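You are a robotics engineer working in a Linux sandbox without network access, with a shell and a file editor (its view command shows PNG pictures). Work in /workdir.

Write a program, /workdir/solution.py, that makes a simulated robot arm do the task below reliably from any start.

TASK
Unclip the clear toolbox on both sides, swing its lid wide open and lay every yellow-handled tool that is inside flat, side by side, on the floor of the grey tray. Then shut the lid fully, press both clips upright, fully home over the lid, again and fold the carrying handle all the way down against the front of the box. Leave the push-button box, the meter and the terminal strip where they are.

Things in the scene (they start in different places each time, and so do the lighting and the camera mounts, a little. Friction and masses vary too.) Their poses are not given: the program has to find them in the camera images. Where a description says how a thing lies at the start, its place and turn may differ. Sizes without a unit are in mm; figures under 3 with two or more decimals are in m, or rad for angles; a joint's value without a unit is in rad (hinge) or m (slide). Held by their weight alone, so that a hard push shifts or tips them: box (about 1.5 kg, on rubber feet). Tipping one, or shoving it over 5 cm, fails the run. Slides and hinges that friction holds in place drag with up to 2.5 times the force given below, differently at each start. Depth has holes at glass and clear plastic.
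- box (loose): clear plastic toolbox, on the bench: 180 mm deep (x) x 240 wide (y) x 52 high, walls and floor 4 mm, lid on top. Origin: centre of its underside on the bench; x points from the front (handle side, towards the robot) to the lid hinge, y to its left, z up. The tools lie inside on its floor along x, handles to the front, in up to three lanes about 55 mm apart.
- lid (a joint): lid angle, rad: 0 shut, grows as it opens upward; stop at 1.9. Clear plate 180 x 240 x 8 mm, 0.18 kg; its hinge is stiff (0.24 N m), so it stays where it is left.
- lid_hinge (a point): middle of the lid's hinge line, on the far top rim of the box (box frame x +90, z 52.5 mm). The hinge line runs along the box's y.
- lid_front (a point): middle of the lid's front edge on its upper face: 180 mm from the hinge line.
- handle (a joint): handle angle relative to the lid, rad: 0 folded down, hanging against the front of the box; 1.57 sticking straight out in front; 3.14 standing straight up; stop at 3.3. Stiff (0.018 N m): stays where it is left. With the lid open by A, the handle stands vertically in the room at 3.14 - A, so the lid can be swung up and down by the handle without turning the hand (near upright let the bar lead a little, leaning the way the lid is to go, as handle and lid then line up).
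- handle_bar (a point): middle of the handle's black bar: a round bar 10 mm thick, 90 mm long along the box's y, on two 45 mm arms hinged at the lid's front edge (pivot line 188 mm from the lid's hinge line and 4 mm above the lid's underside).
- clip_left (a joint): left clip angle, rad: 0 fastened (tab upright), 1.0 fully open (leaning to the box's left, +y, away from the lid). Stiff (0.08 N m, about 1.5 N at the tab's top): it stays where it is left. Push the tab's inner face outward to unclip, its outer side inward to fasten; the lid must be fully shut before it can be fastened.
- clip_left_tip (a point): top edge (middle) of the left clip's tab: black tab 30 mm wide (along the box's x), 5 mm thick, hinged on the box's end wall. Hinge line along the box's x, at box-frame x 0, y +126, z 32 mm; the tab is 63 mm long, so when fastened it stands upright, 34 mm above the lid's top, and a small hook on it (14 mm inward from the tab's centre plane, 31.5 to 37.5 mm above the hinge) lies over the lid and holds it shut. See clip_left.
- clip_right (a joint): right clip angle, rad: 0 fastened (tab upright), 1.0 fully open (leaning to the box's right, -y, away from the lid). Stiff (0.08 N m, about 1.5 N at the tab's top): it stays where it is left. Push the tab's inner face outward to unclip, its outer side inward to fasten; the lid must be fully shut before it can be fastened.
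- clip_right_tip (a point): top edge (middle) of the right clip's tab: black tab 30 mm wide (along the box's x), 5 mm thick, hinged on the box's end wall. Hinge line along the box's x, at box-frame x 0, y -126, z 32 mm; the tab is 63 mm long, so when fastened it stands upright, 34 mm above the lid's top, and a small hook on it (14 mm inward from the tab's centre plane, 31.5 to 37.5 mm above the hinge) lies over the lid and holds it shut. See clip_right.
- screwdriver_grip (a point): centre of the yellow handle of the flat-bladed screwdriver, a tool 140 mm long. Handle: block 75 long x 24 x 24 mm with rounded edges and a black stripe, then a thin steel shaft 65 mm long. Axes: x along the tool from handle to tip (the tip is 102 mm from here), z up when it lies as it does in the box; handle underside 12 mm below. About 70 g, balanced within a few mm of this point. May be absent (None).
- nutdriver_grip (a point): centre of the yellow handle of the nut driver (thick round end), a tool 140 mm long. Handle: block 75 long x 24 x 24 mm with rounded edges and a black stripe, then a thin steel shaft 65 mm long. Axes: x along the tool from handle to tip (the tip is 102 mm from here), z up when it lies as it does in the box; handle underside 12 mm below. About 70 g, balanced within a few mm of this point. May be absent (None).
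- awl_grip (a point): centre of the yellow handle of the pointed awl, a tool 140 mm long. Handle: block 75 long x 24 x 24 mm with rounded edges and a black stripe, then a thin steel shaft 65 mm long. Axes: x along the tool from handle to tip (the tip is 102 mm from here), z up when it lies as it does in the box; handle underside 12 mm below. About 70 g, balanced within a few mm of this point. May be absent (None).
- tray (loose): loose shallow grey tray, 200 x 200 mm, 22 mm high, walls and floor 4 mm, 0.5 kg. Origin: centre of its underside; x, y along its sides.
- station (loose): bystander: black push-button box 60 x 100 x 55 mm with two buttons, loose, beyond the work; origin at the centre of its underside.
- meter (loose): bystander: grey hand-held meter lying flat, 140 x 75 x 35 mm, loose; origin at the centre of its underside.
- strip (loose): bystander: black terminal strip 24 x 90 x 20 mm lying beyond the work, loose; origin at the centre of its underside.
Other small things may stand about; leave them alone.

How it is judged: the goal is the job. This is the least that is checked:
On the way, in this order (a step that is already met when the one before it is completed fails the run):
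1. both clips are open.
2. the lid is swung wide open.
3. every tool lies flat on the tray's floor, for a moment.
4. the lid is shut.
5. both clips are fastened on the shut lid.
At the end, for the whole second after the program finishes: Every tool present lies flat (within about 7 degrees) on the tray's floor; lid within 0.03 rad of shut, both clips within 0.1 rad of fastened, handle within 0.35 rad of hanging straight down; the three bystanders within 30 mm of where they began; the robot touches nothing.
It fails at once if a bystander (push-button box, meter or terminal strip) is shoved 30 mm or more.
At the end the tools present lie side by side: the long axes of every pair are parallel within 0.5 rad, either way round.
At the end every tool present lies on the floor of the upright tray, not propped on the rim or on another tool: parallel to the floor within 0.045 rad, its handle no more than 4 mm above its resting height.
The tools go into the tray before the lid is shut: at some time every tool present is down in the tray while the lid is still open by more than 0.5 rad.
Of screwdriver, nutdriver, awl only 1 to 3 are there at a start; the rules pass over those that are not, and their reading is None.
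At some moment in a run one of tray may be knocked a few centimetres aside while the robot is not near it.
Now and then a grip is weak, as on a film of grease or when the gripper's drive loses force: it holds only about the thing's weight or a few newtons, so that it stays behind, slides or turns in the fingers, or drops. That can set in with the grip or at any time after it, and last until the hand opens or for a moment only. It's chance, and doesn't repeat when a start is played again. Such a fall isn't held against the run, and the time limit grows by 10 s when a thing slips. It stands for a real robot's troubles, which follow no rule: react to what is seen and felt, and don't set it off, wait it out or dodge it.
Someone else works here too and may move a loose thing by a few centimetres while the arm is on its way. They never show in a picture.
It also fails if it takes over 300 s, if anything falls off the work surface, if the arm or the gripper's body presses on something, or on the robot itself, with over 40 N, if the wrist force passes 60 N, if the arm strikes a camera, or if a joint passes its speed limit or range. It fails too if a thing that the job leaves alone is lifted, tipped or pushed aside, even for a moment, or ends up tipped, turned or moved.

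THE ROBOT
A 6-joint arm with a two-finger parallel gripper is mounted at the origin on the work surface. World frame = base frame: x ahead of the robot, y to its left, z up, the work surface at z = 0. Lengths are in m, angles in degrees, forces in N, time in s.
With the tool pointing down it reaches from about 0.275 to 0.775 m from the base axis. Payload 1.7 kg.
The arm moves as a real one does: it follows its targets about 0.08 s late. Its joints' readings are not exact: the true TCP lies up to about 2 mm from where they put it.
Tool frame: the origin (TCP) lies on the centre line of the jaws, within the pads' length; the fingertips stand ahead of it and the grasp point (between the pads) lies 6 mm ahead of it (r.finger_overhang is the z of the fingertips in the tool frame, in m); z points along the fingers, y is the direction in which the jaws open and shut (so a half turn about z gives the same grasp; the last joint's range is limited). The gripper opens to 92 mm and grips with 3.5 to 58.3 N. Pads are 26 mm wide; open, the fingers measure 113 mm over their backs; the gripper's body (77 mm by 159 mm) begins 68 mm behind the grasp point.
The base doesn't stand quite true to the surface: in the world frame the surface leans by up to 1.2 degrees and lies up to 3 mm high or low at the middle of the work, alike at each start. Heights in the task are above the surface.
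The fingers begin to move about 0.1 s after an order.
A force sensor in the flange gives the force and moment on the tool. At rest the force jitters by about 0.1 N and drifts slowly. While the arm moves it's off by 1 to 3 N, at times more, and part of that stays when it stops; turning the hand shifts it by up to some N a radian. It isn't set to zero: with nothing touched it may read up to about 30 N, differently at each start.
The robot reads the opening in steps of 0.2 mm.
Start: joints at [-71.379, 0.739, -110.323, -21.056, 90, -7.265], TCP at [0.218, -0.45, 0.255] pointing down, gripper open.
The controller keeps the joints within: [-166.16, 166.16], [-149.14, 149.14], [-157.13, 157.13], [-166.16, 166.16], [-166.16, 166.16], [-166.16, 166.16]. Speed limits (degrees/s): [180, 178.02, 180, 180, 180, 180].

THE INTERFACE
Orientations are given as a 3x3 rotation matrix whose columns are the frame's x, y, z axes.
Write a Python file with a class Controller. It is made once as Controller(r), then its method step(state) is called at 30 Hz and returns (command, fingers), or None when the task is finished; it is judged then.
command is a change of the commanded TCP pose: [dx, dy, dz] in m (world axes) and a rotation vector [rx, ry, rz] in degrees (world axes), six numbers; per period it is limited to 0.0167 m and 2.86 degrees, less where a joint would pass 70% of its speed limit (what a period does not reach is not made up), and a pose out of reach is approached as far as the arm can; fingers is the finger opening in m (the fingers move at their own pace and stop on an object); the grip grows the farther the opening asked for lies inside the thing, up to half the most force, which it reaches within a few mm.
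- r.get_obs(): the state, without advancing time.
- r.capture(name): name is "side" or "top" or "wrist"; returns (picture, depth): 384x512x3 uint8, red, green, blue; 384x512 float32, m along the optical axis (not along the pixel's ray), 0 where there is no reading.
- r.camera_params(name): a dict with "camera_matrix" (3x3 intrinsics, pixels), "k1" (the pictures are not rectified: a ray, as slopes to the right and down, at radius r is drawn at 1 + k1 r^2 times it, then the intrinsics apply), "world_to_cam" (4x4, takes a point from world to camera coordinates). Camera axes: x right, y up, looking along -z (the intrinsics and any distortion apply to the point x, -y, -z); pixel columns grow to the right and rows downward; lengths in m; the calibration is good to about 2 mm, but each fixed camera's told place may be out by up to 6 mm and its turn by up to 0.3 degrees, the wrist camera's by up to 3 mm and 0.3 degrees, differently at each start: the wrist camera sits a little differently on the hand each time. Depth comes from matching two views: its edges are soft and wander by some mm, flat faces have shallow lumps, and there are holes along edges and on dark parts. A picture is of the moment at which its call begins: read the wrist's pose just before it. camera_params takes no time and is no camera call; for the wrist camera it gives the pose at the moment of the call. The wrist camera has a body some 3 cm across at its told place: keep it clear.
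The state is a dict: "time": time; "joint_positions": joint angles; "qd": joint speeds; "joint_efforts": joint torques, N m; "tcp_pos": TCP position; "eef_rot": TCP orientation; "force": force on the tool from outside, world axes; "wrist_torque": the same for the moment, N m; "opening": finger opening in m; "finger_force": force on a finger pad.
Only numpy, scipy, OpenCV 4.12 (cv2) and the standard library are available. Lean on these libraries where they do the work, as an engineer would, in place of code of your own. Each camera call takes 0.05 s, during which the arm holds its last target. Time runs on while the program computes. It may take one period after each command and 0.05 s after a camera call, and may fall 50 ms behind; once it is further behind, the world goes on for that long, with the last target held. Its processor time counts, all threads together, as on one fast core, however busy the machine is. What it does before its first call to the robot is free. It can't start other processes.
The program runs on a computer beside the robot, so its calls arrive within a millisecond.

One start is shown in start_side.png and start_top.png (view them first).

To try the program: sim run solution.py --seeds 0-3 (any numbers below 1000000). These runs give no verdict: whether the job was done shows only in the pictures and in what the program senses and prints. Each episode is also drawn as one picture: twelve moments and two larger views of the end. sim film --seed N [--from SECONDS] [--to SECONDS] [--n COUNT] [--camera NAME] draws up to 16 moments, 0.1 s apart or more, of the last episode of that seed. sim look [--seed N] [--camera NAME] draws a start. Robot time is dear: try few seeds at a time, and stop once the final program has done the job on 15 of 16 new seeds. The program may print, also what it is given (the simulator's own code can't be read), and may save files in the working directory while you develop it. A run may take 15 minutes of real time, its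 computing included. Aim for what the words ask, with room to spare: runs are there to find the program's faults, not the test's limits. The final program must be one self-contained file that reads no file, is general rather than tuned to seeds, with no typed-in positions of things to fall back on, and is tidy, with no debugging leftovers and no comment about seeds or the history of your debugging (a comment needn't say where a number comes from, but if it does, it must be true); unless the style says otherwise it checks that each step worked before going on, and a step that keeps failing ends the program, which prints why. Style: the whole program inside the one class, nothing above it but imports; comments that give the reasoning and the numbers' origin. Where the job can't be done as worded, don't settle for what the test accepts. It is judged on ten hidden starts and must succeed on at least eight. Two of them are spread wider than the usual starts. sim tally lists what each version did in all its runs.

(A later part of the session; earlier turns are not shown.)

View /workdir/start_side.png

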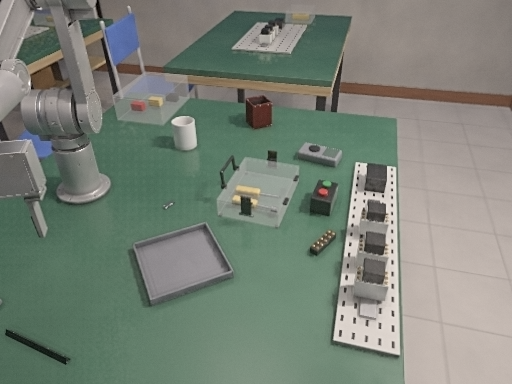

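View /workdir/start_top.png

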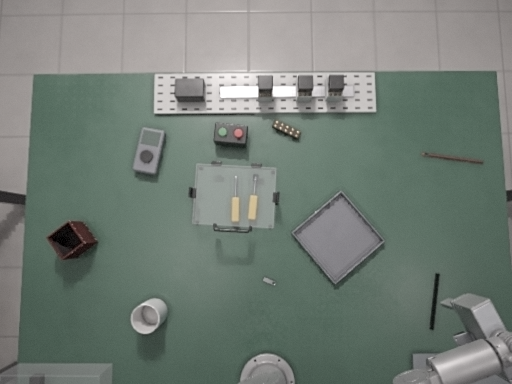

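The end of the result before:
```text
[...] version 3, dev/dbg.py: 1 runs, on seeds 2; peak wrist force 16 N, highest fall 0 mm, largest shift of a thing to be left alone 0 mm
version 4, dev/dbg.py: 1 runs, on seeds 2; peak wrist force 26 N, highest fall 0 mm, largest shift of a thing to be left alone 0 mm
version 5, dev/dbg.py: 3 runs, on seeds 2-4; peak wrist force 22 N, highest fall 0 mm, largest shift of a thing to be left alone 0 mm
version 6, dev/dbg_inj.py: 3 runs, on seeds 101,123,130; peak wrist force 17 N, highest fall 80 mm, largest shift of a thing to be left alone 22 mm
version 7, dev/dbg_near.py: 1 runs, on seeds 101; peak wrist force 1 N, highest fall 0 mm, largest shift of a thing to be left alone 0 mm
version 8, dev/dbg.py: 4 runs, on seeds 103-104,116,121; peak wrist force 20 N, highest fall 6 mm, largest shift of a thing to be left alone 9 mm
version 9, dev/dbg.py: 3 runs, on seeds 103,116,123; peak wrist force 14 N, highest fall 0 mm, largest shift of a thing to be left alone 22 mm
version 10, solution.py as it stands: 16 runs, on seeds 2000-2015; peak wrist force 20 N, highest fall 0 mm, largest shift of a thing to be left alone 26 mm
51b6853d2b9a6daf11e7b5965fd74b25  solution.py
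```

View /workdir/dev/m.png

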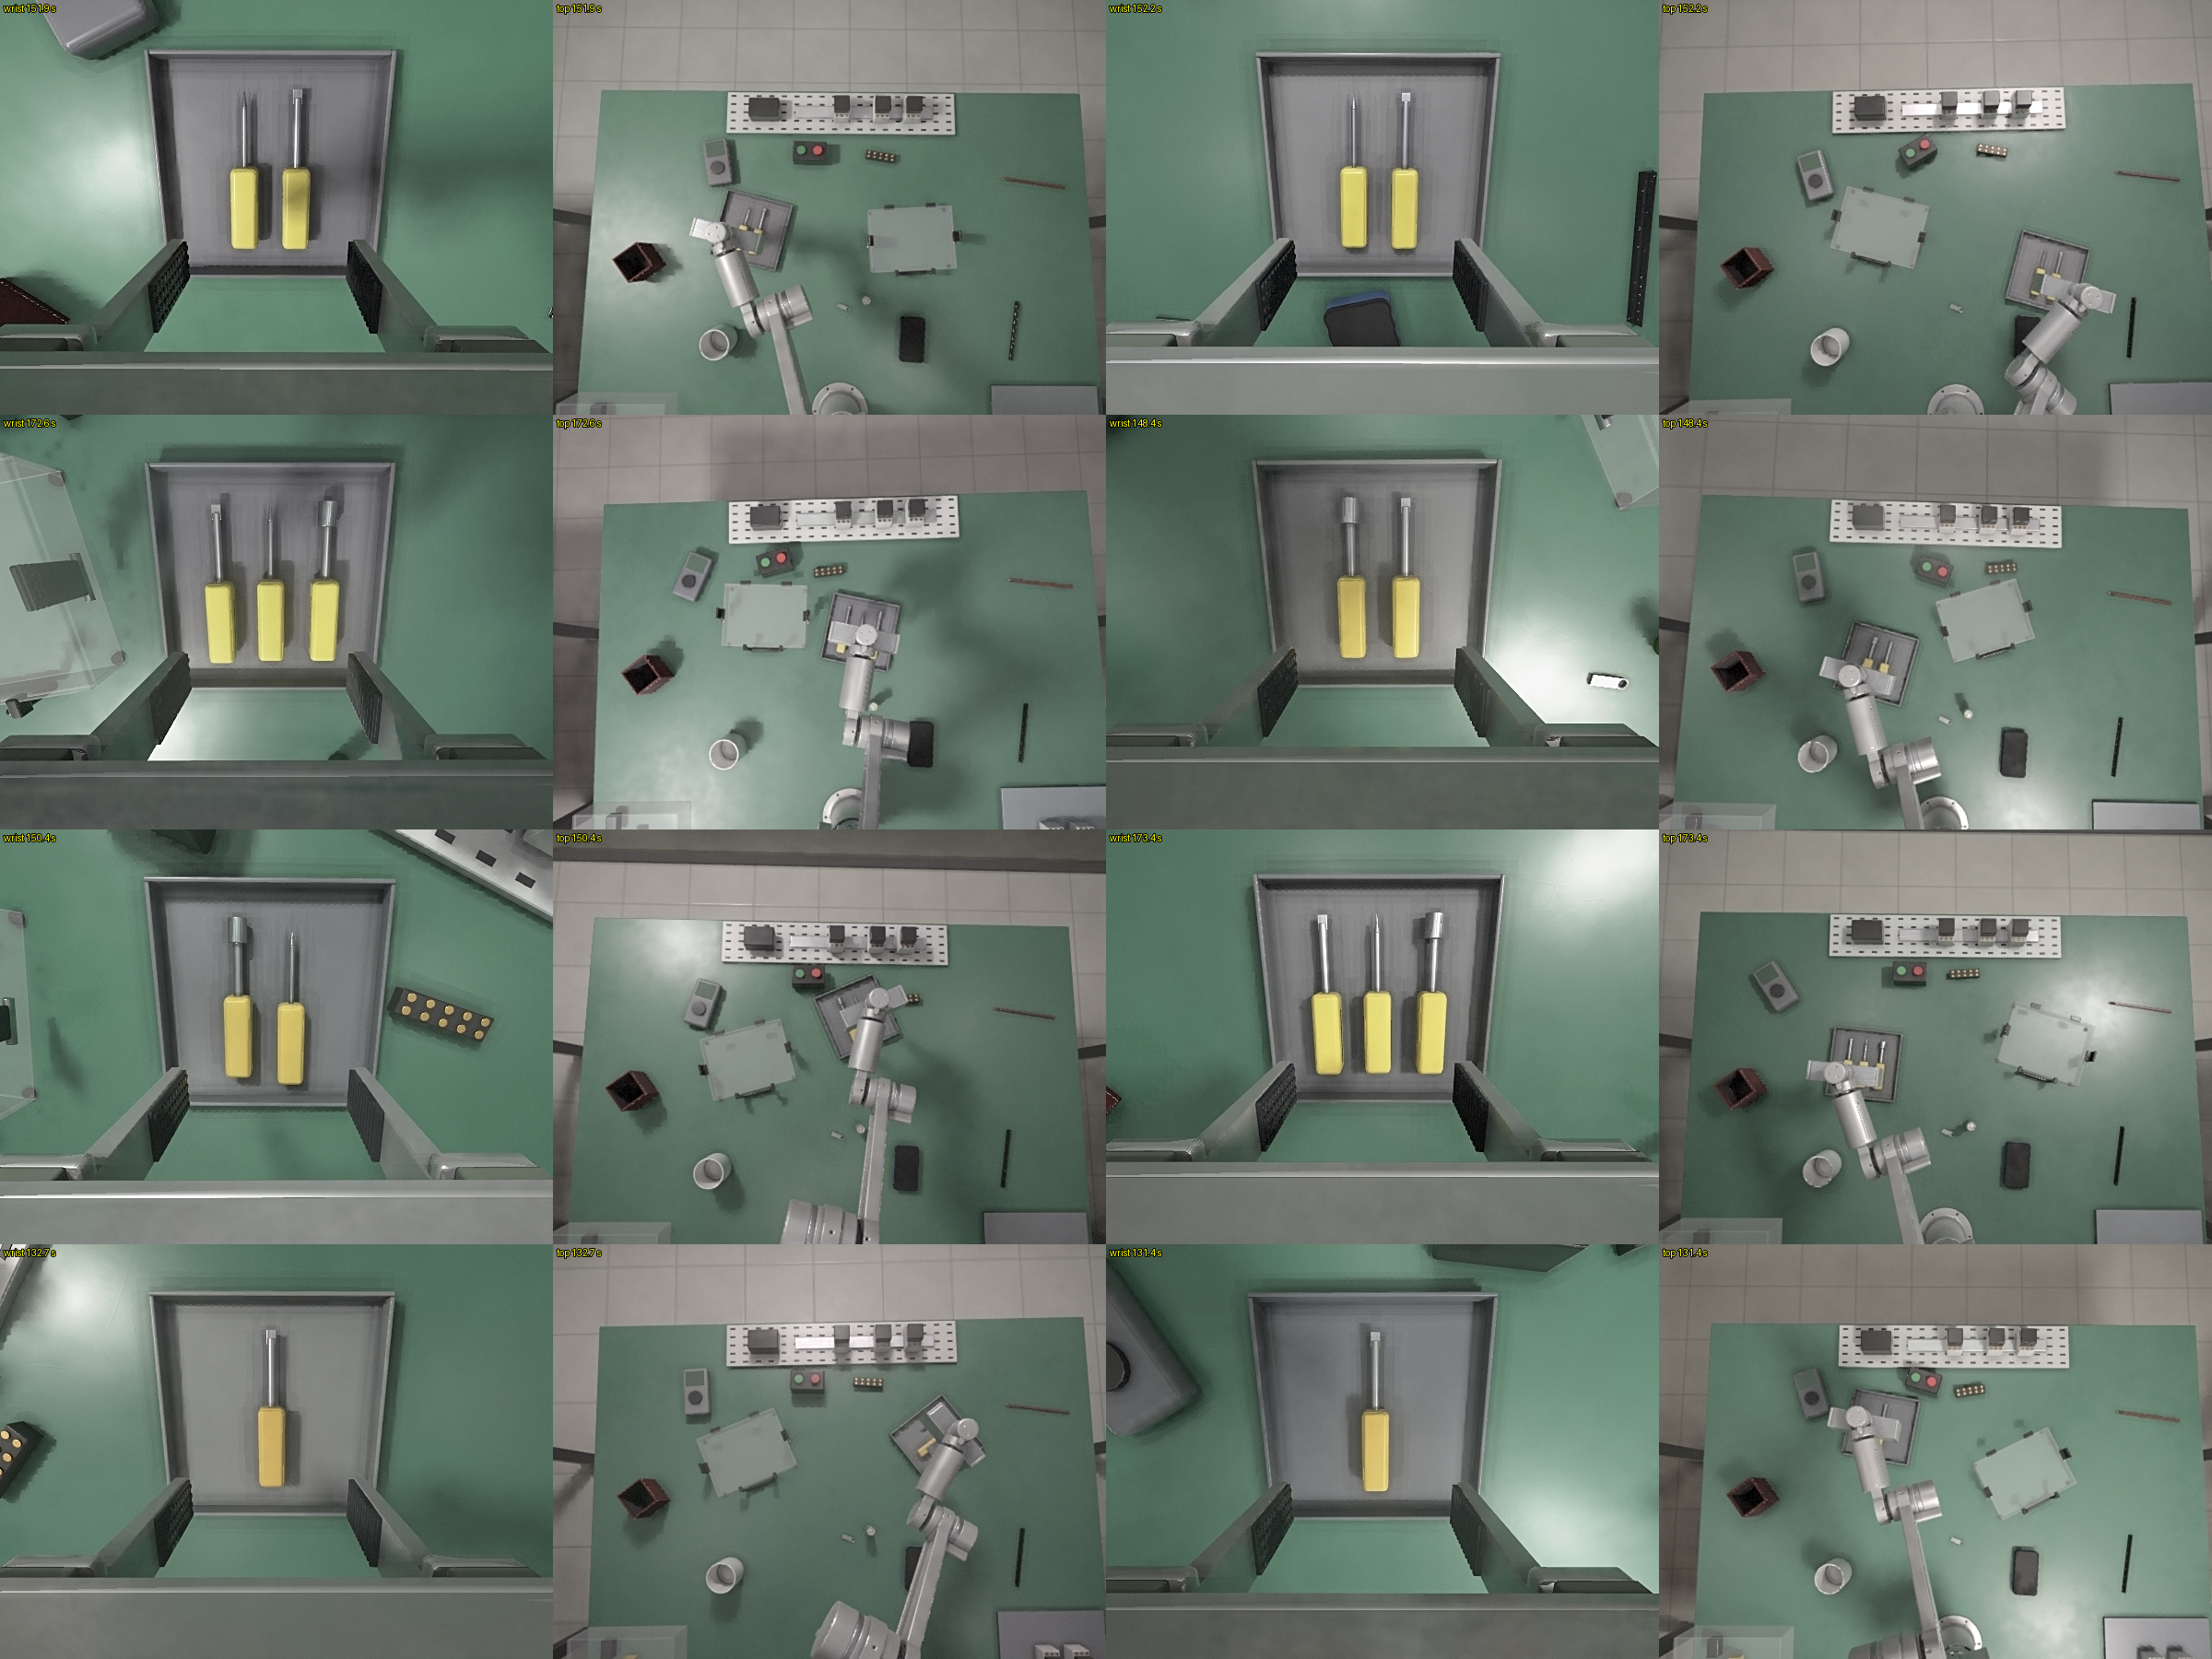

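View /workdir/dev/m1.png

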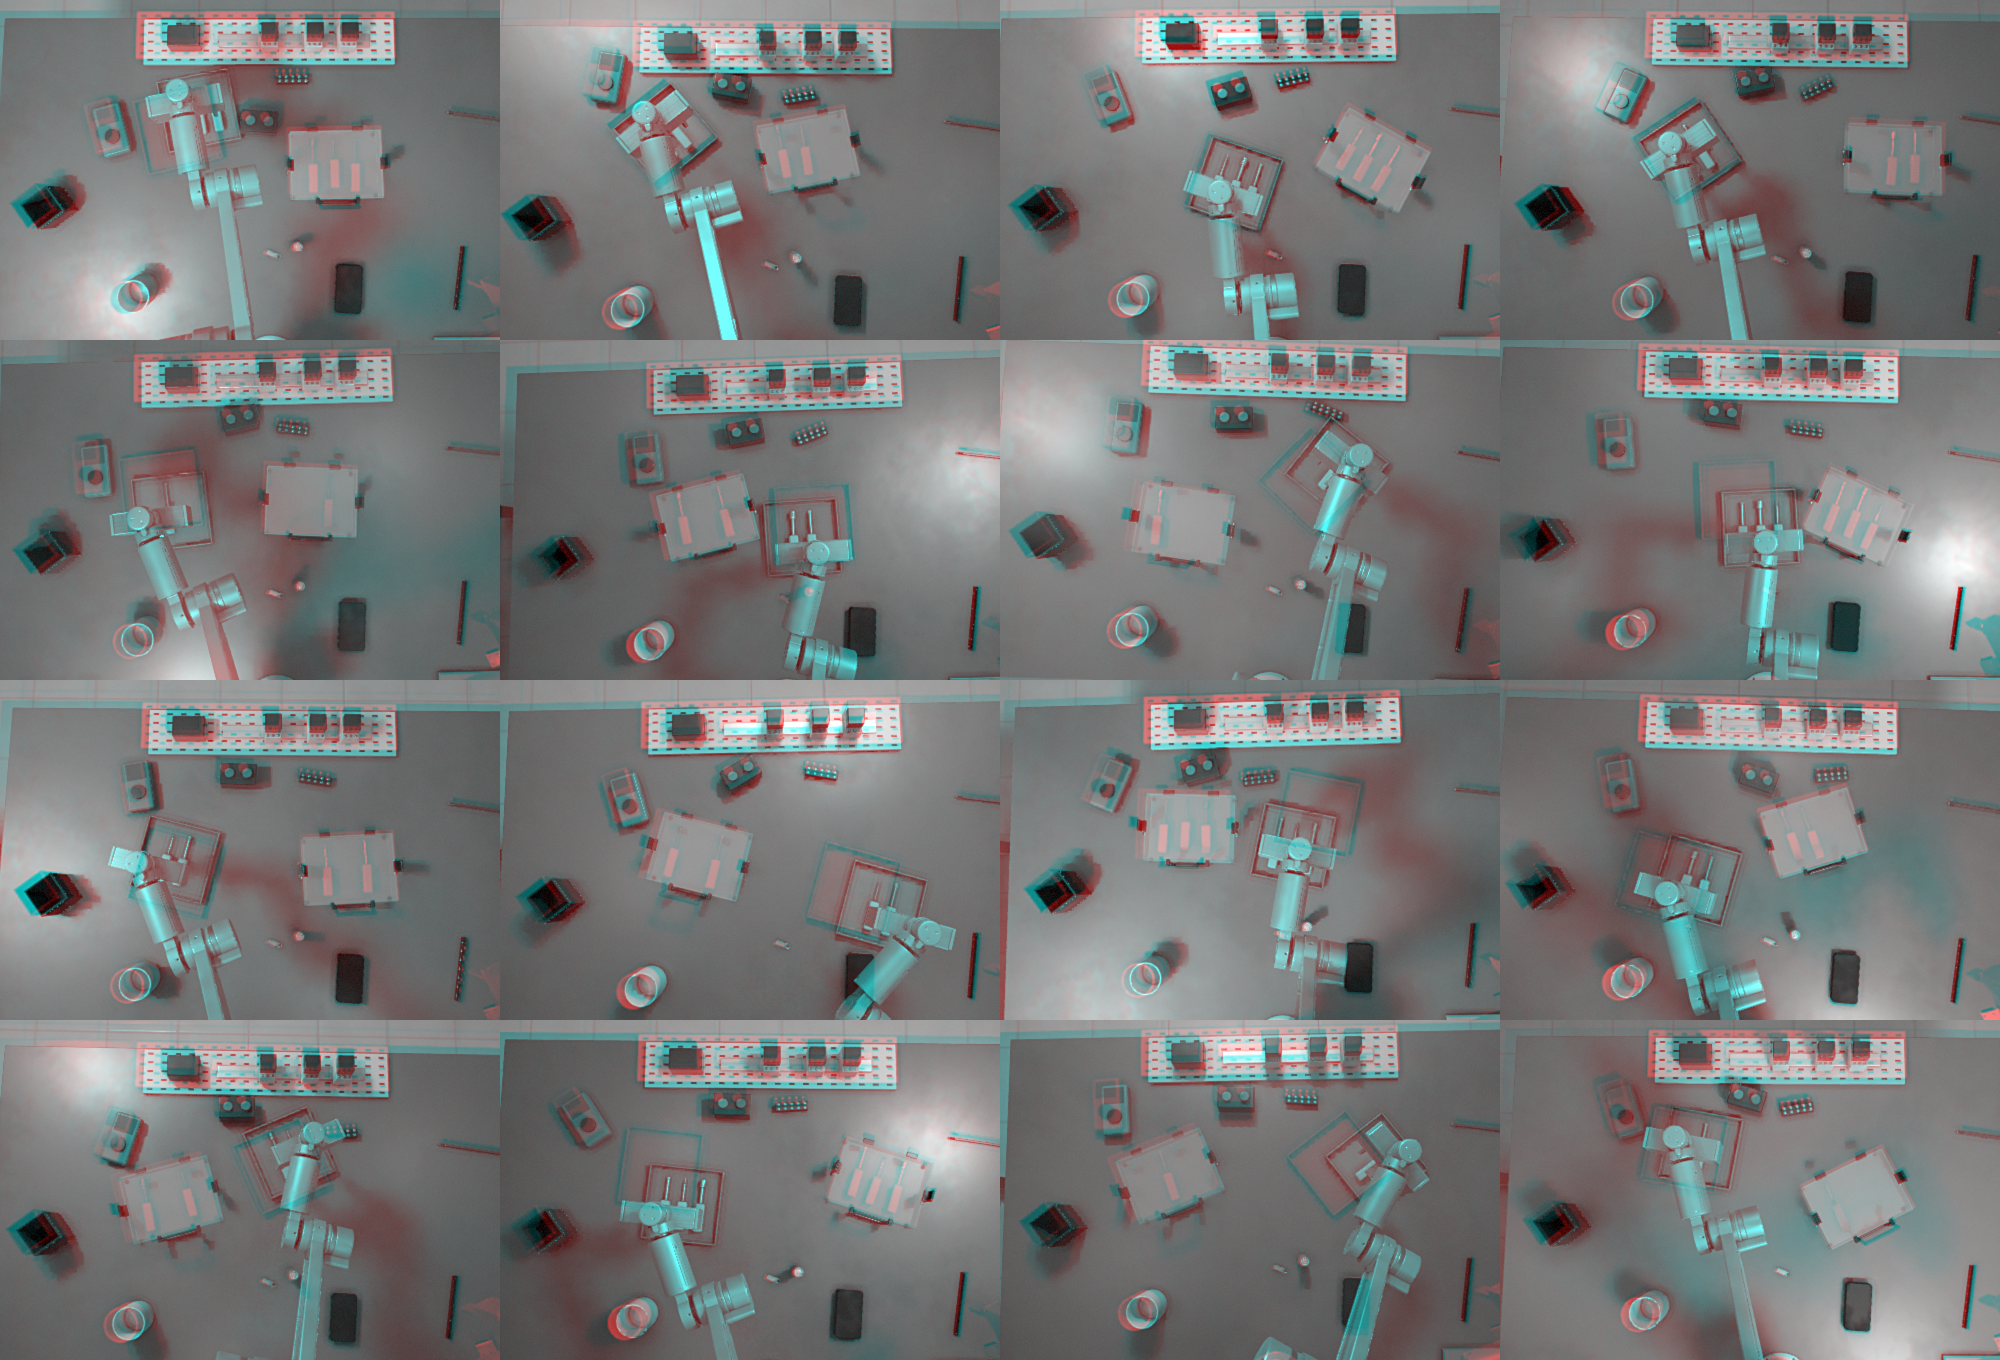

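```bash
cd /workdir; for s in 123 $(seq 2000 2015); do sim film --seed $s --n 2 --camera top; done > dev/films.txt; head -3 dev/films.txt; python3 -c "
import cv2
print(cv2.imread(open('dev/films.txt').readline().split()[-1]).shape)"; cp $(head -1 dev/films.txt | awk '{print $NF}') dev/m.png
```

View /workdir/dev/m.png

```text
picture: /workdir/pics/part_1_123.png
picture: /workdir/pics/part_2_2000.png
picture: /workdir/pics/part_3_2001.png
(450, 1200, 3)
```

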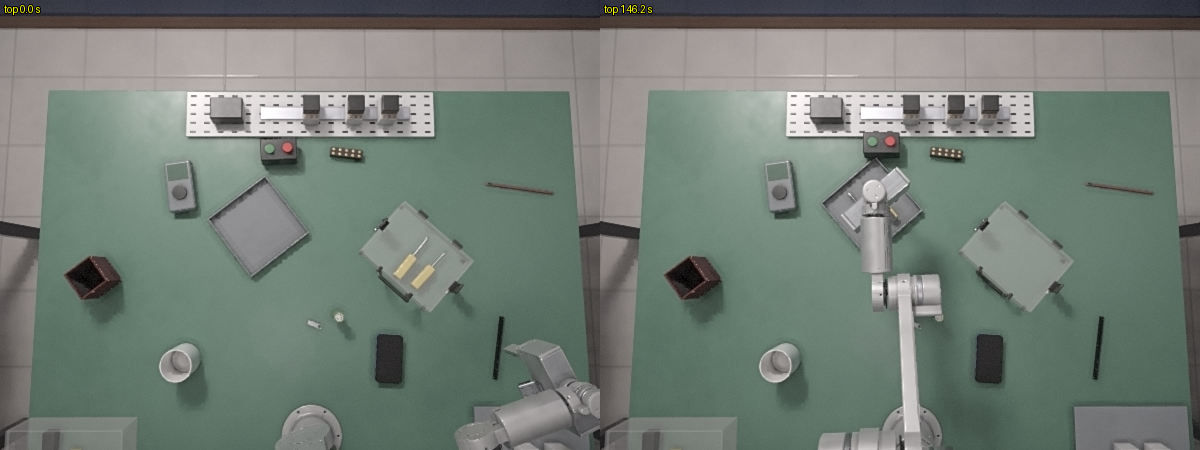

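```bash
cd /workdir; python3 -c "
import cv2,numpy as np
f=[l.split()[-1] for l in open('dev/films.txt')][1:]
o=[]
for p,s in zip(f,range(2000,2016)):
    i=cv2.imread(p,0);a,b=i[:,:600],i[:,600:]
    m=np.ascontiguousarray(np.dstack([b,b,a])[80:410,50:550]);m=cv2.convertScaleAbs(m,alpha=1.4);cv2.putText(m,str(s),(5,20),0,.6,(0,255,255),2);o.append(m)
cv2.imwrite('dev/m1.png',np.vstack([np.hstack(o[i:i+4]) for i in range(0,16,4)]))
"
```

View /workdir/dev/m1.png

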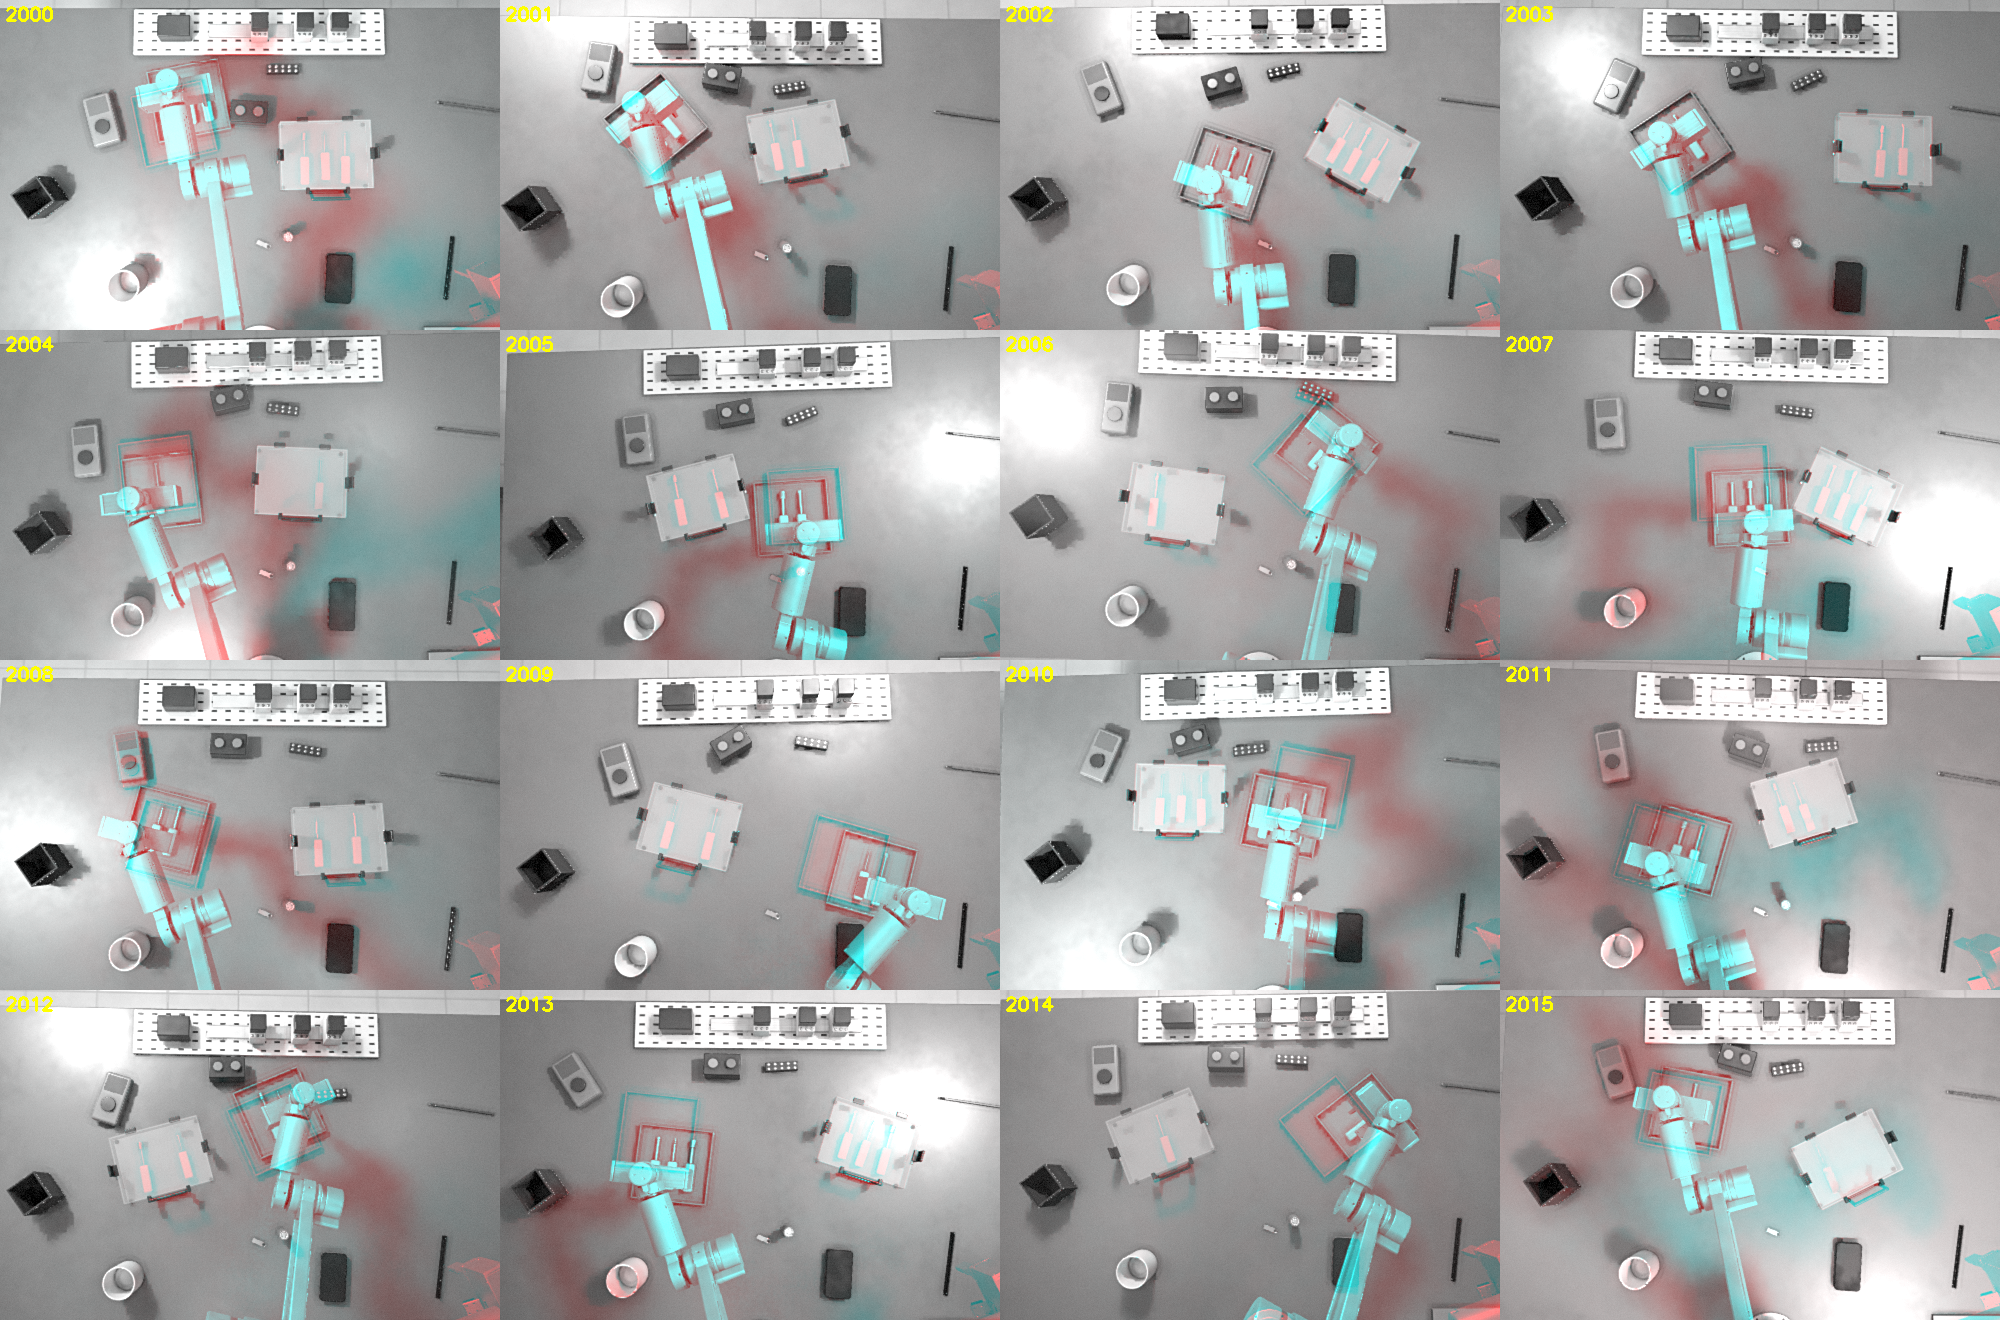

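```bash
cd /workdir; (sim film --seed 2006 --from 23.9 --to 25.4 --n 2 --camera top; sim film --seed 2008 --from 49.1 --to 50.4 --n 2 --camera top; sim film --seed 2000 --from 24.4 --to 25.8 --n 2 --camera top;  sim film --seed 123 --from 50.3 --to 51.6 --n 2 --camera top) > dev/f2.txt; python3 -c "
import cv2,numpy as np
F=[l.split()[-1] for l in open('dev/films.txt')]
rows=[]
for p,s in zip([l.split()[-1] for l in open('dev/f2.txt')],(2006,2008,2000,123)):
    i=cv2.imread(p,0);j=cv2.imread([f for f in F if f.endswith(f'_{s}.png')][0],0)
    fr=[j[:,:600],i[:,:600],i[:,600:],j[:,600:]]
    r=[]
    for a,b,t in zip(fr,fr[1:],('start->before knock','across knock','after knock->end')):
        m=cv2.convertScaleAbs(np.dstack([b,b,a])[80:340,110:510],alpha=1.4);m=cv2.resize(m,None,fx=1.6,fy=1.6);cv2.putText(m,f'{s} {t}',(5,400),0,.7,(0,255,255),2);r.append(m)
    rows.append(np.hstack(r))
cv2.imwrite('dev/m1.png',np.vstack(rows))"
```

View /workdir/dev/m1.png

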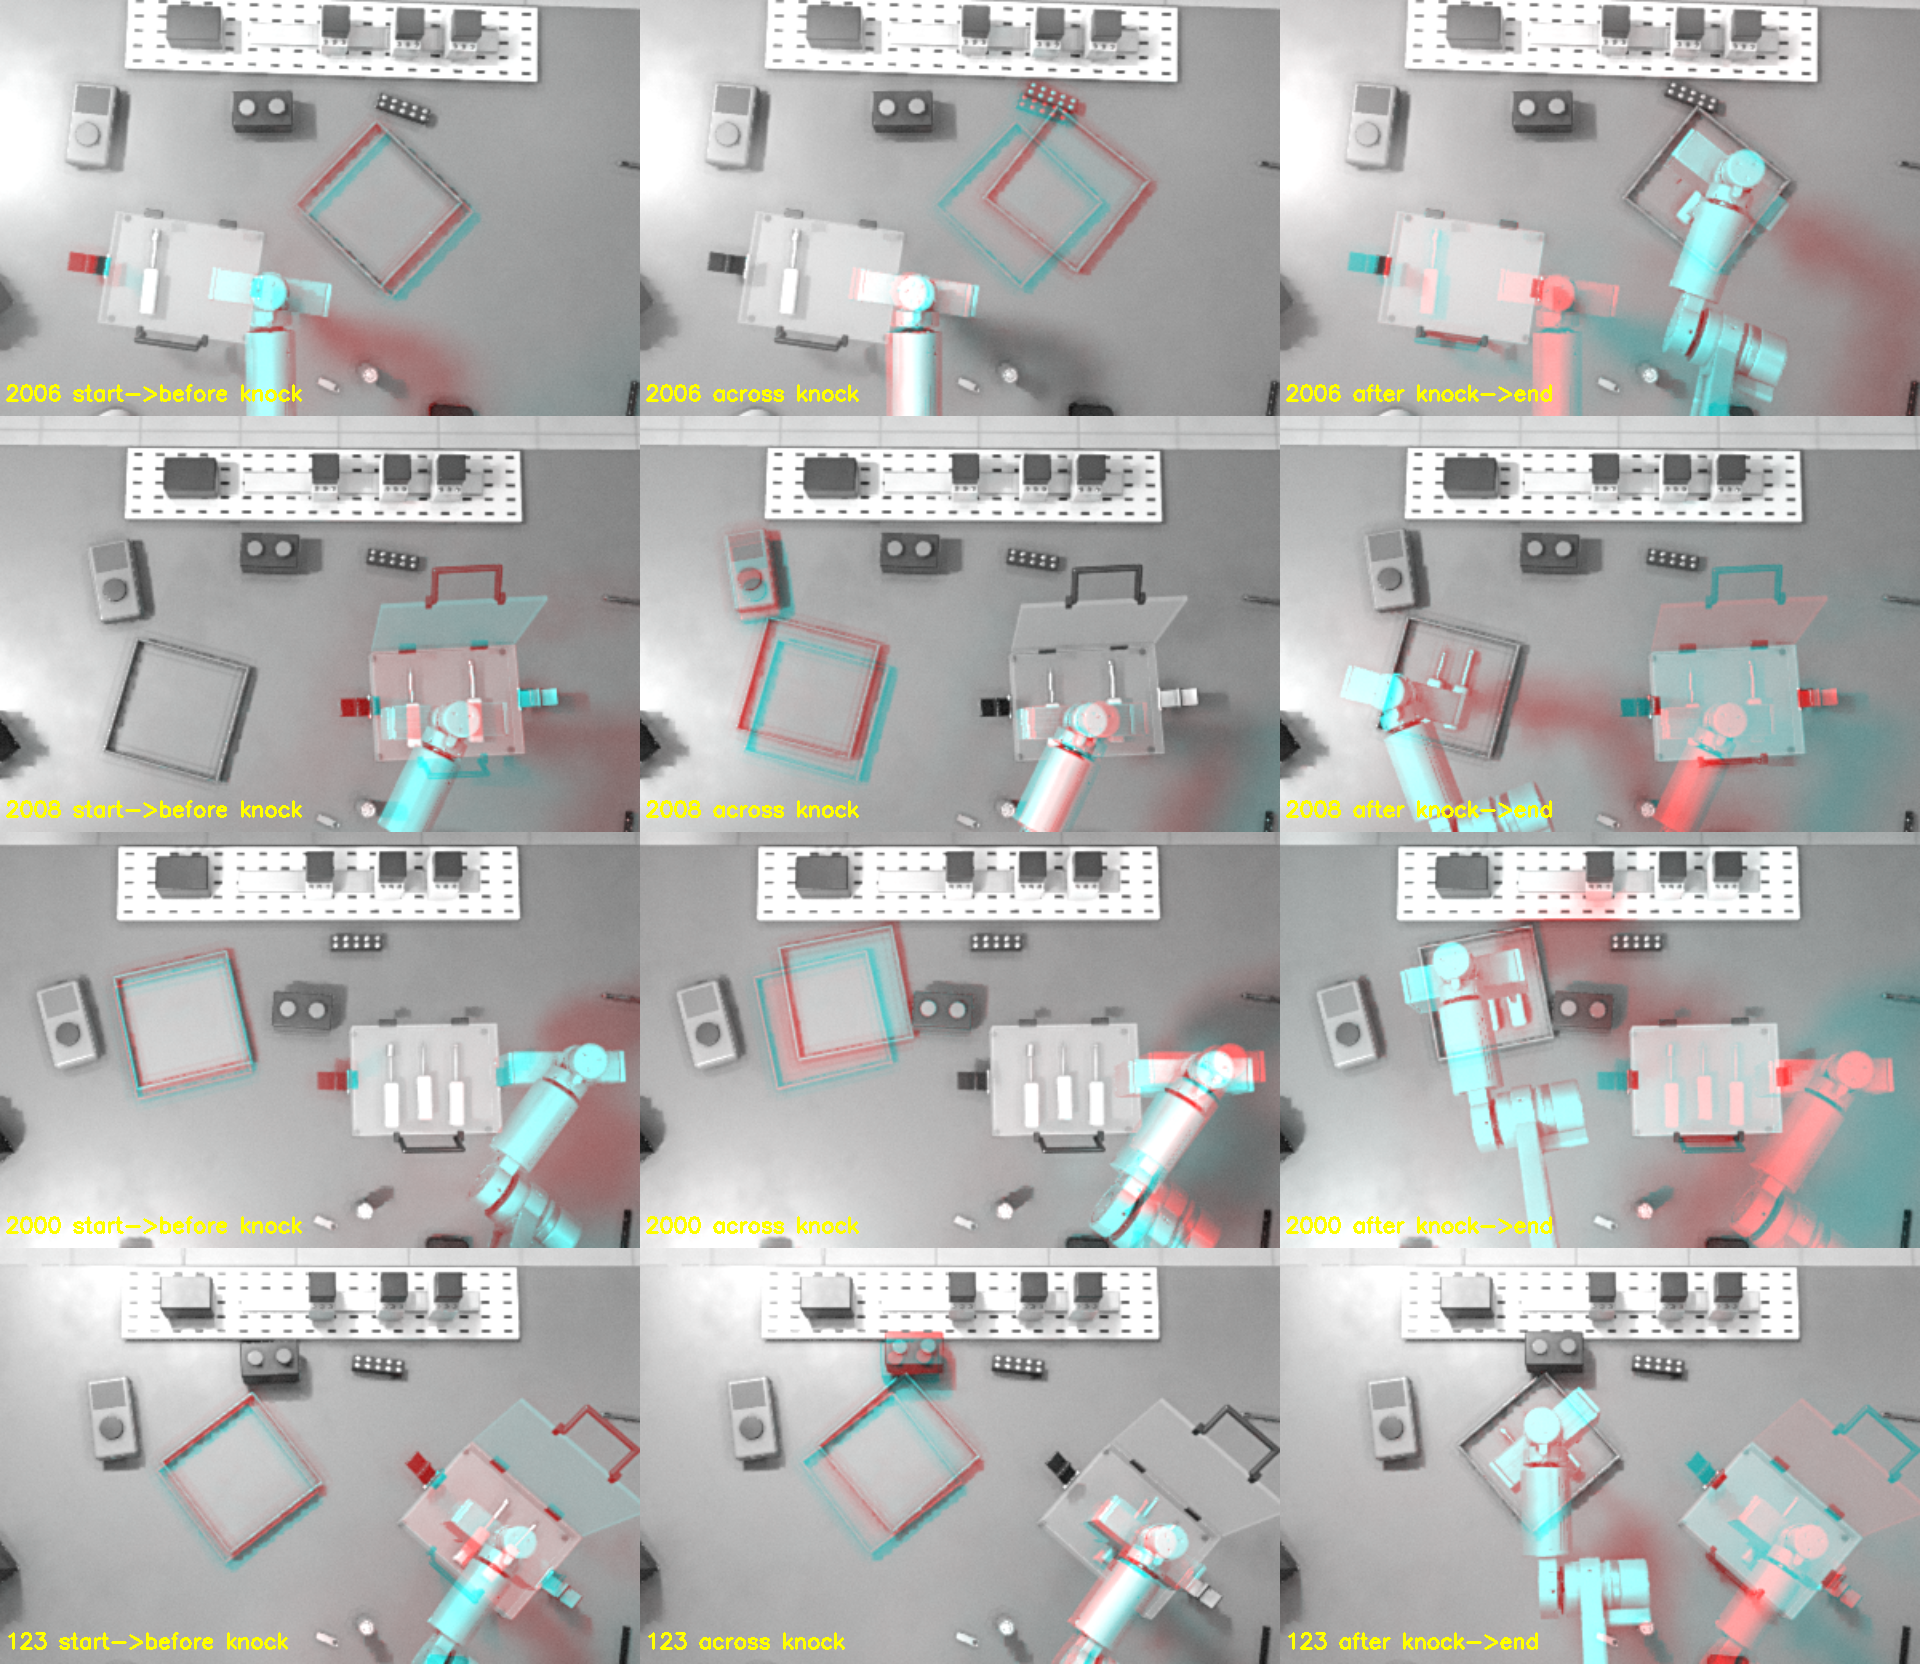

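```bash
cd /workdir; (sim film --seed 104 --from 0 --to 31.6 --n 2 --camera top; sim film --seed 104 --from 33 --n 2 --camera top; sim film --seed 121 --from 0 --to 39.1 --n 2 --camera top;  sim film --seed 121 --from 40.5 --n 2 --camera top) > dev/f2.txt; python3 -c "
import cv2,numpy as np
F=[cv2.imread(l.split()[-1],0) for l in open('dev/f2.txt')]
rows=[]
for i,j,s in ((F[0],F[1],104),(F[2],F[3],121)):
    fr=[i[:,:600],i[:,600:],j[:,:600],j[:,600:]];r=[]
    for a,b,t in zip(fr,fr[1:],('start->before knock','across knock','after knock->end')):
        m=cv2.convertScaleAbs(np.dstack([b,b,a])[80:340,110:510],alpha=1.4);m=cv2.resize(m,None,fx=1.6,fy=1.6);cv2.putText(m,f'{s} {t}',(5,400),0,.7,(0,255,255),2);r.append(m)
    rows.append(np.hstack(r))
cv2.imwrite('dev/m1.png',np.vstack(rows))"; grep -n -i -E 'seed|debug|dbg|open\(|pickle' solution.py; md5sum solution.py; wc -l solution.py
```

View /workdir/dev/m1.png

```text
51b6853d2b9a6daf11e7b5965fd74b25  solution.py
970 solution.py
```

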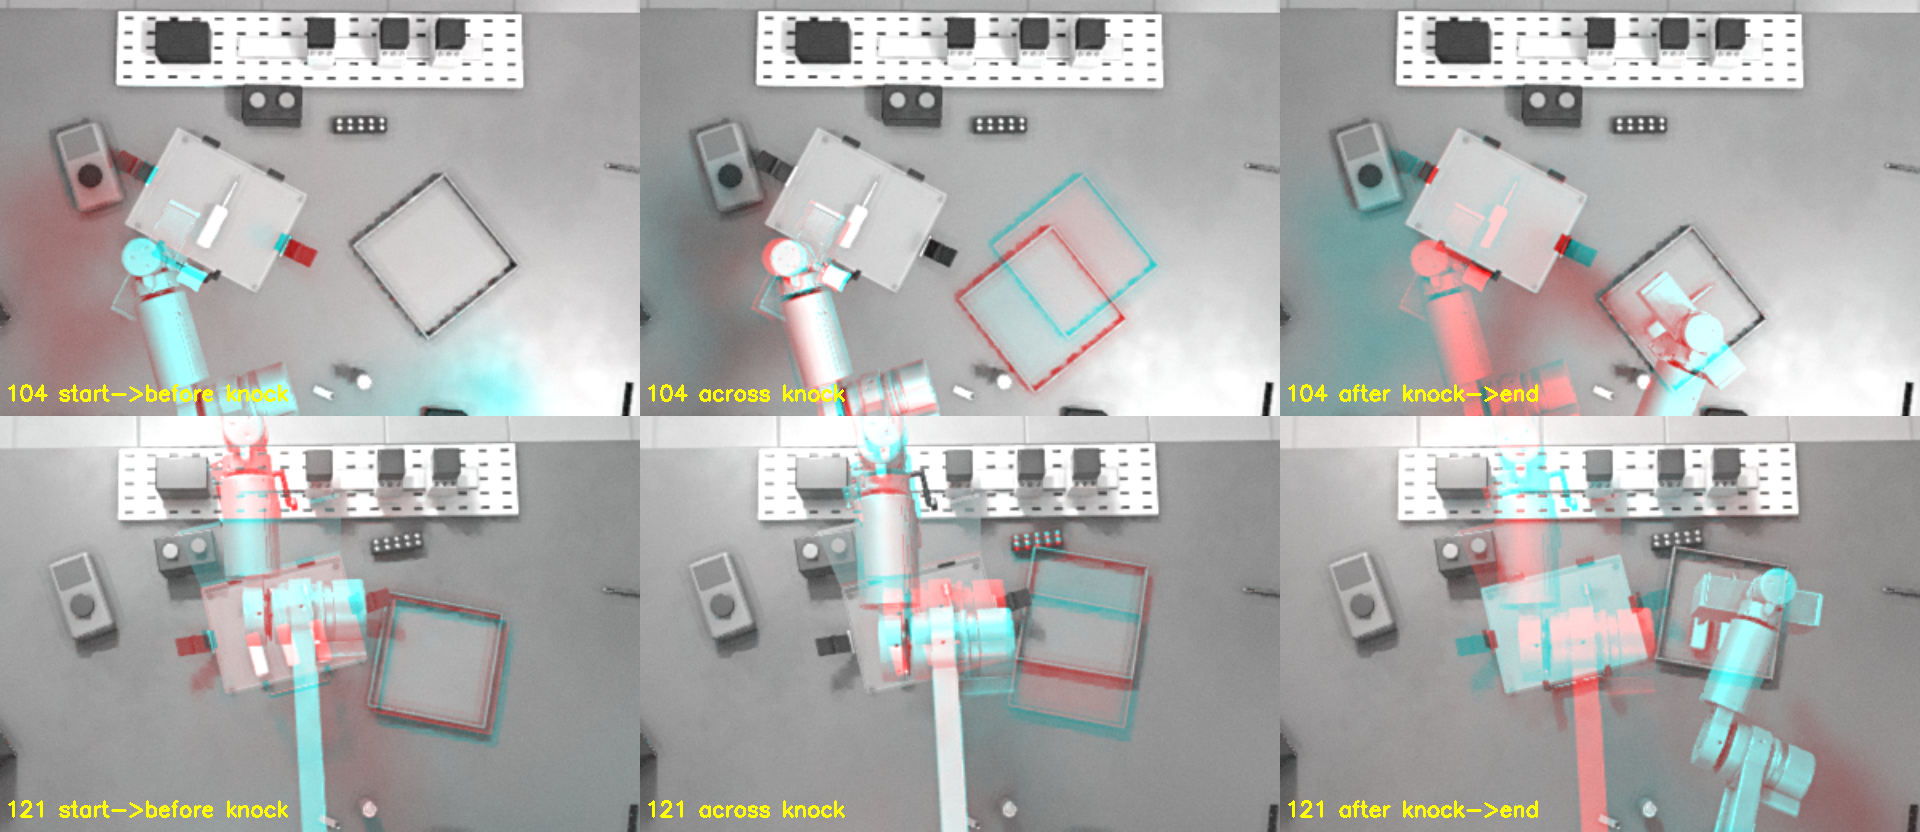

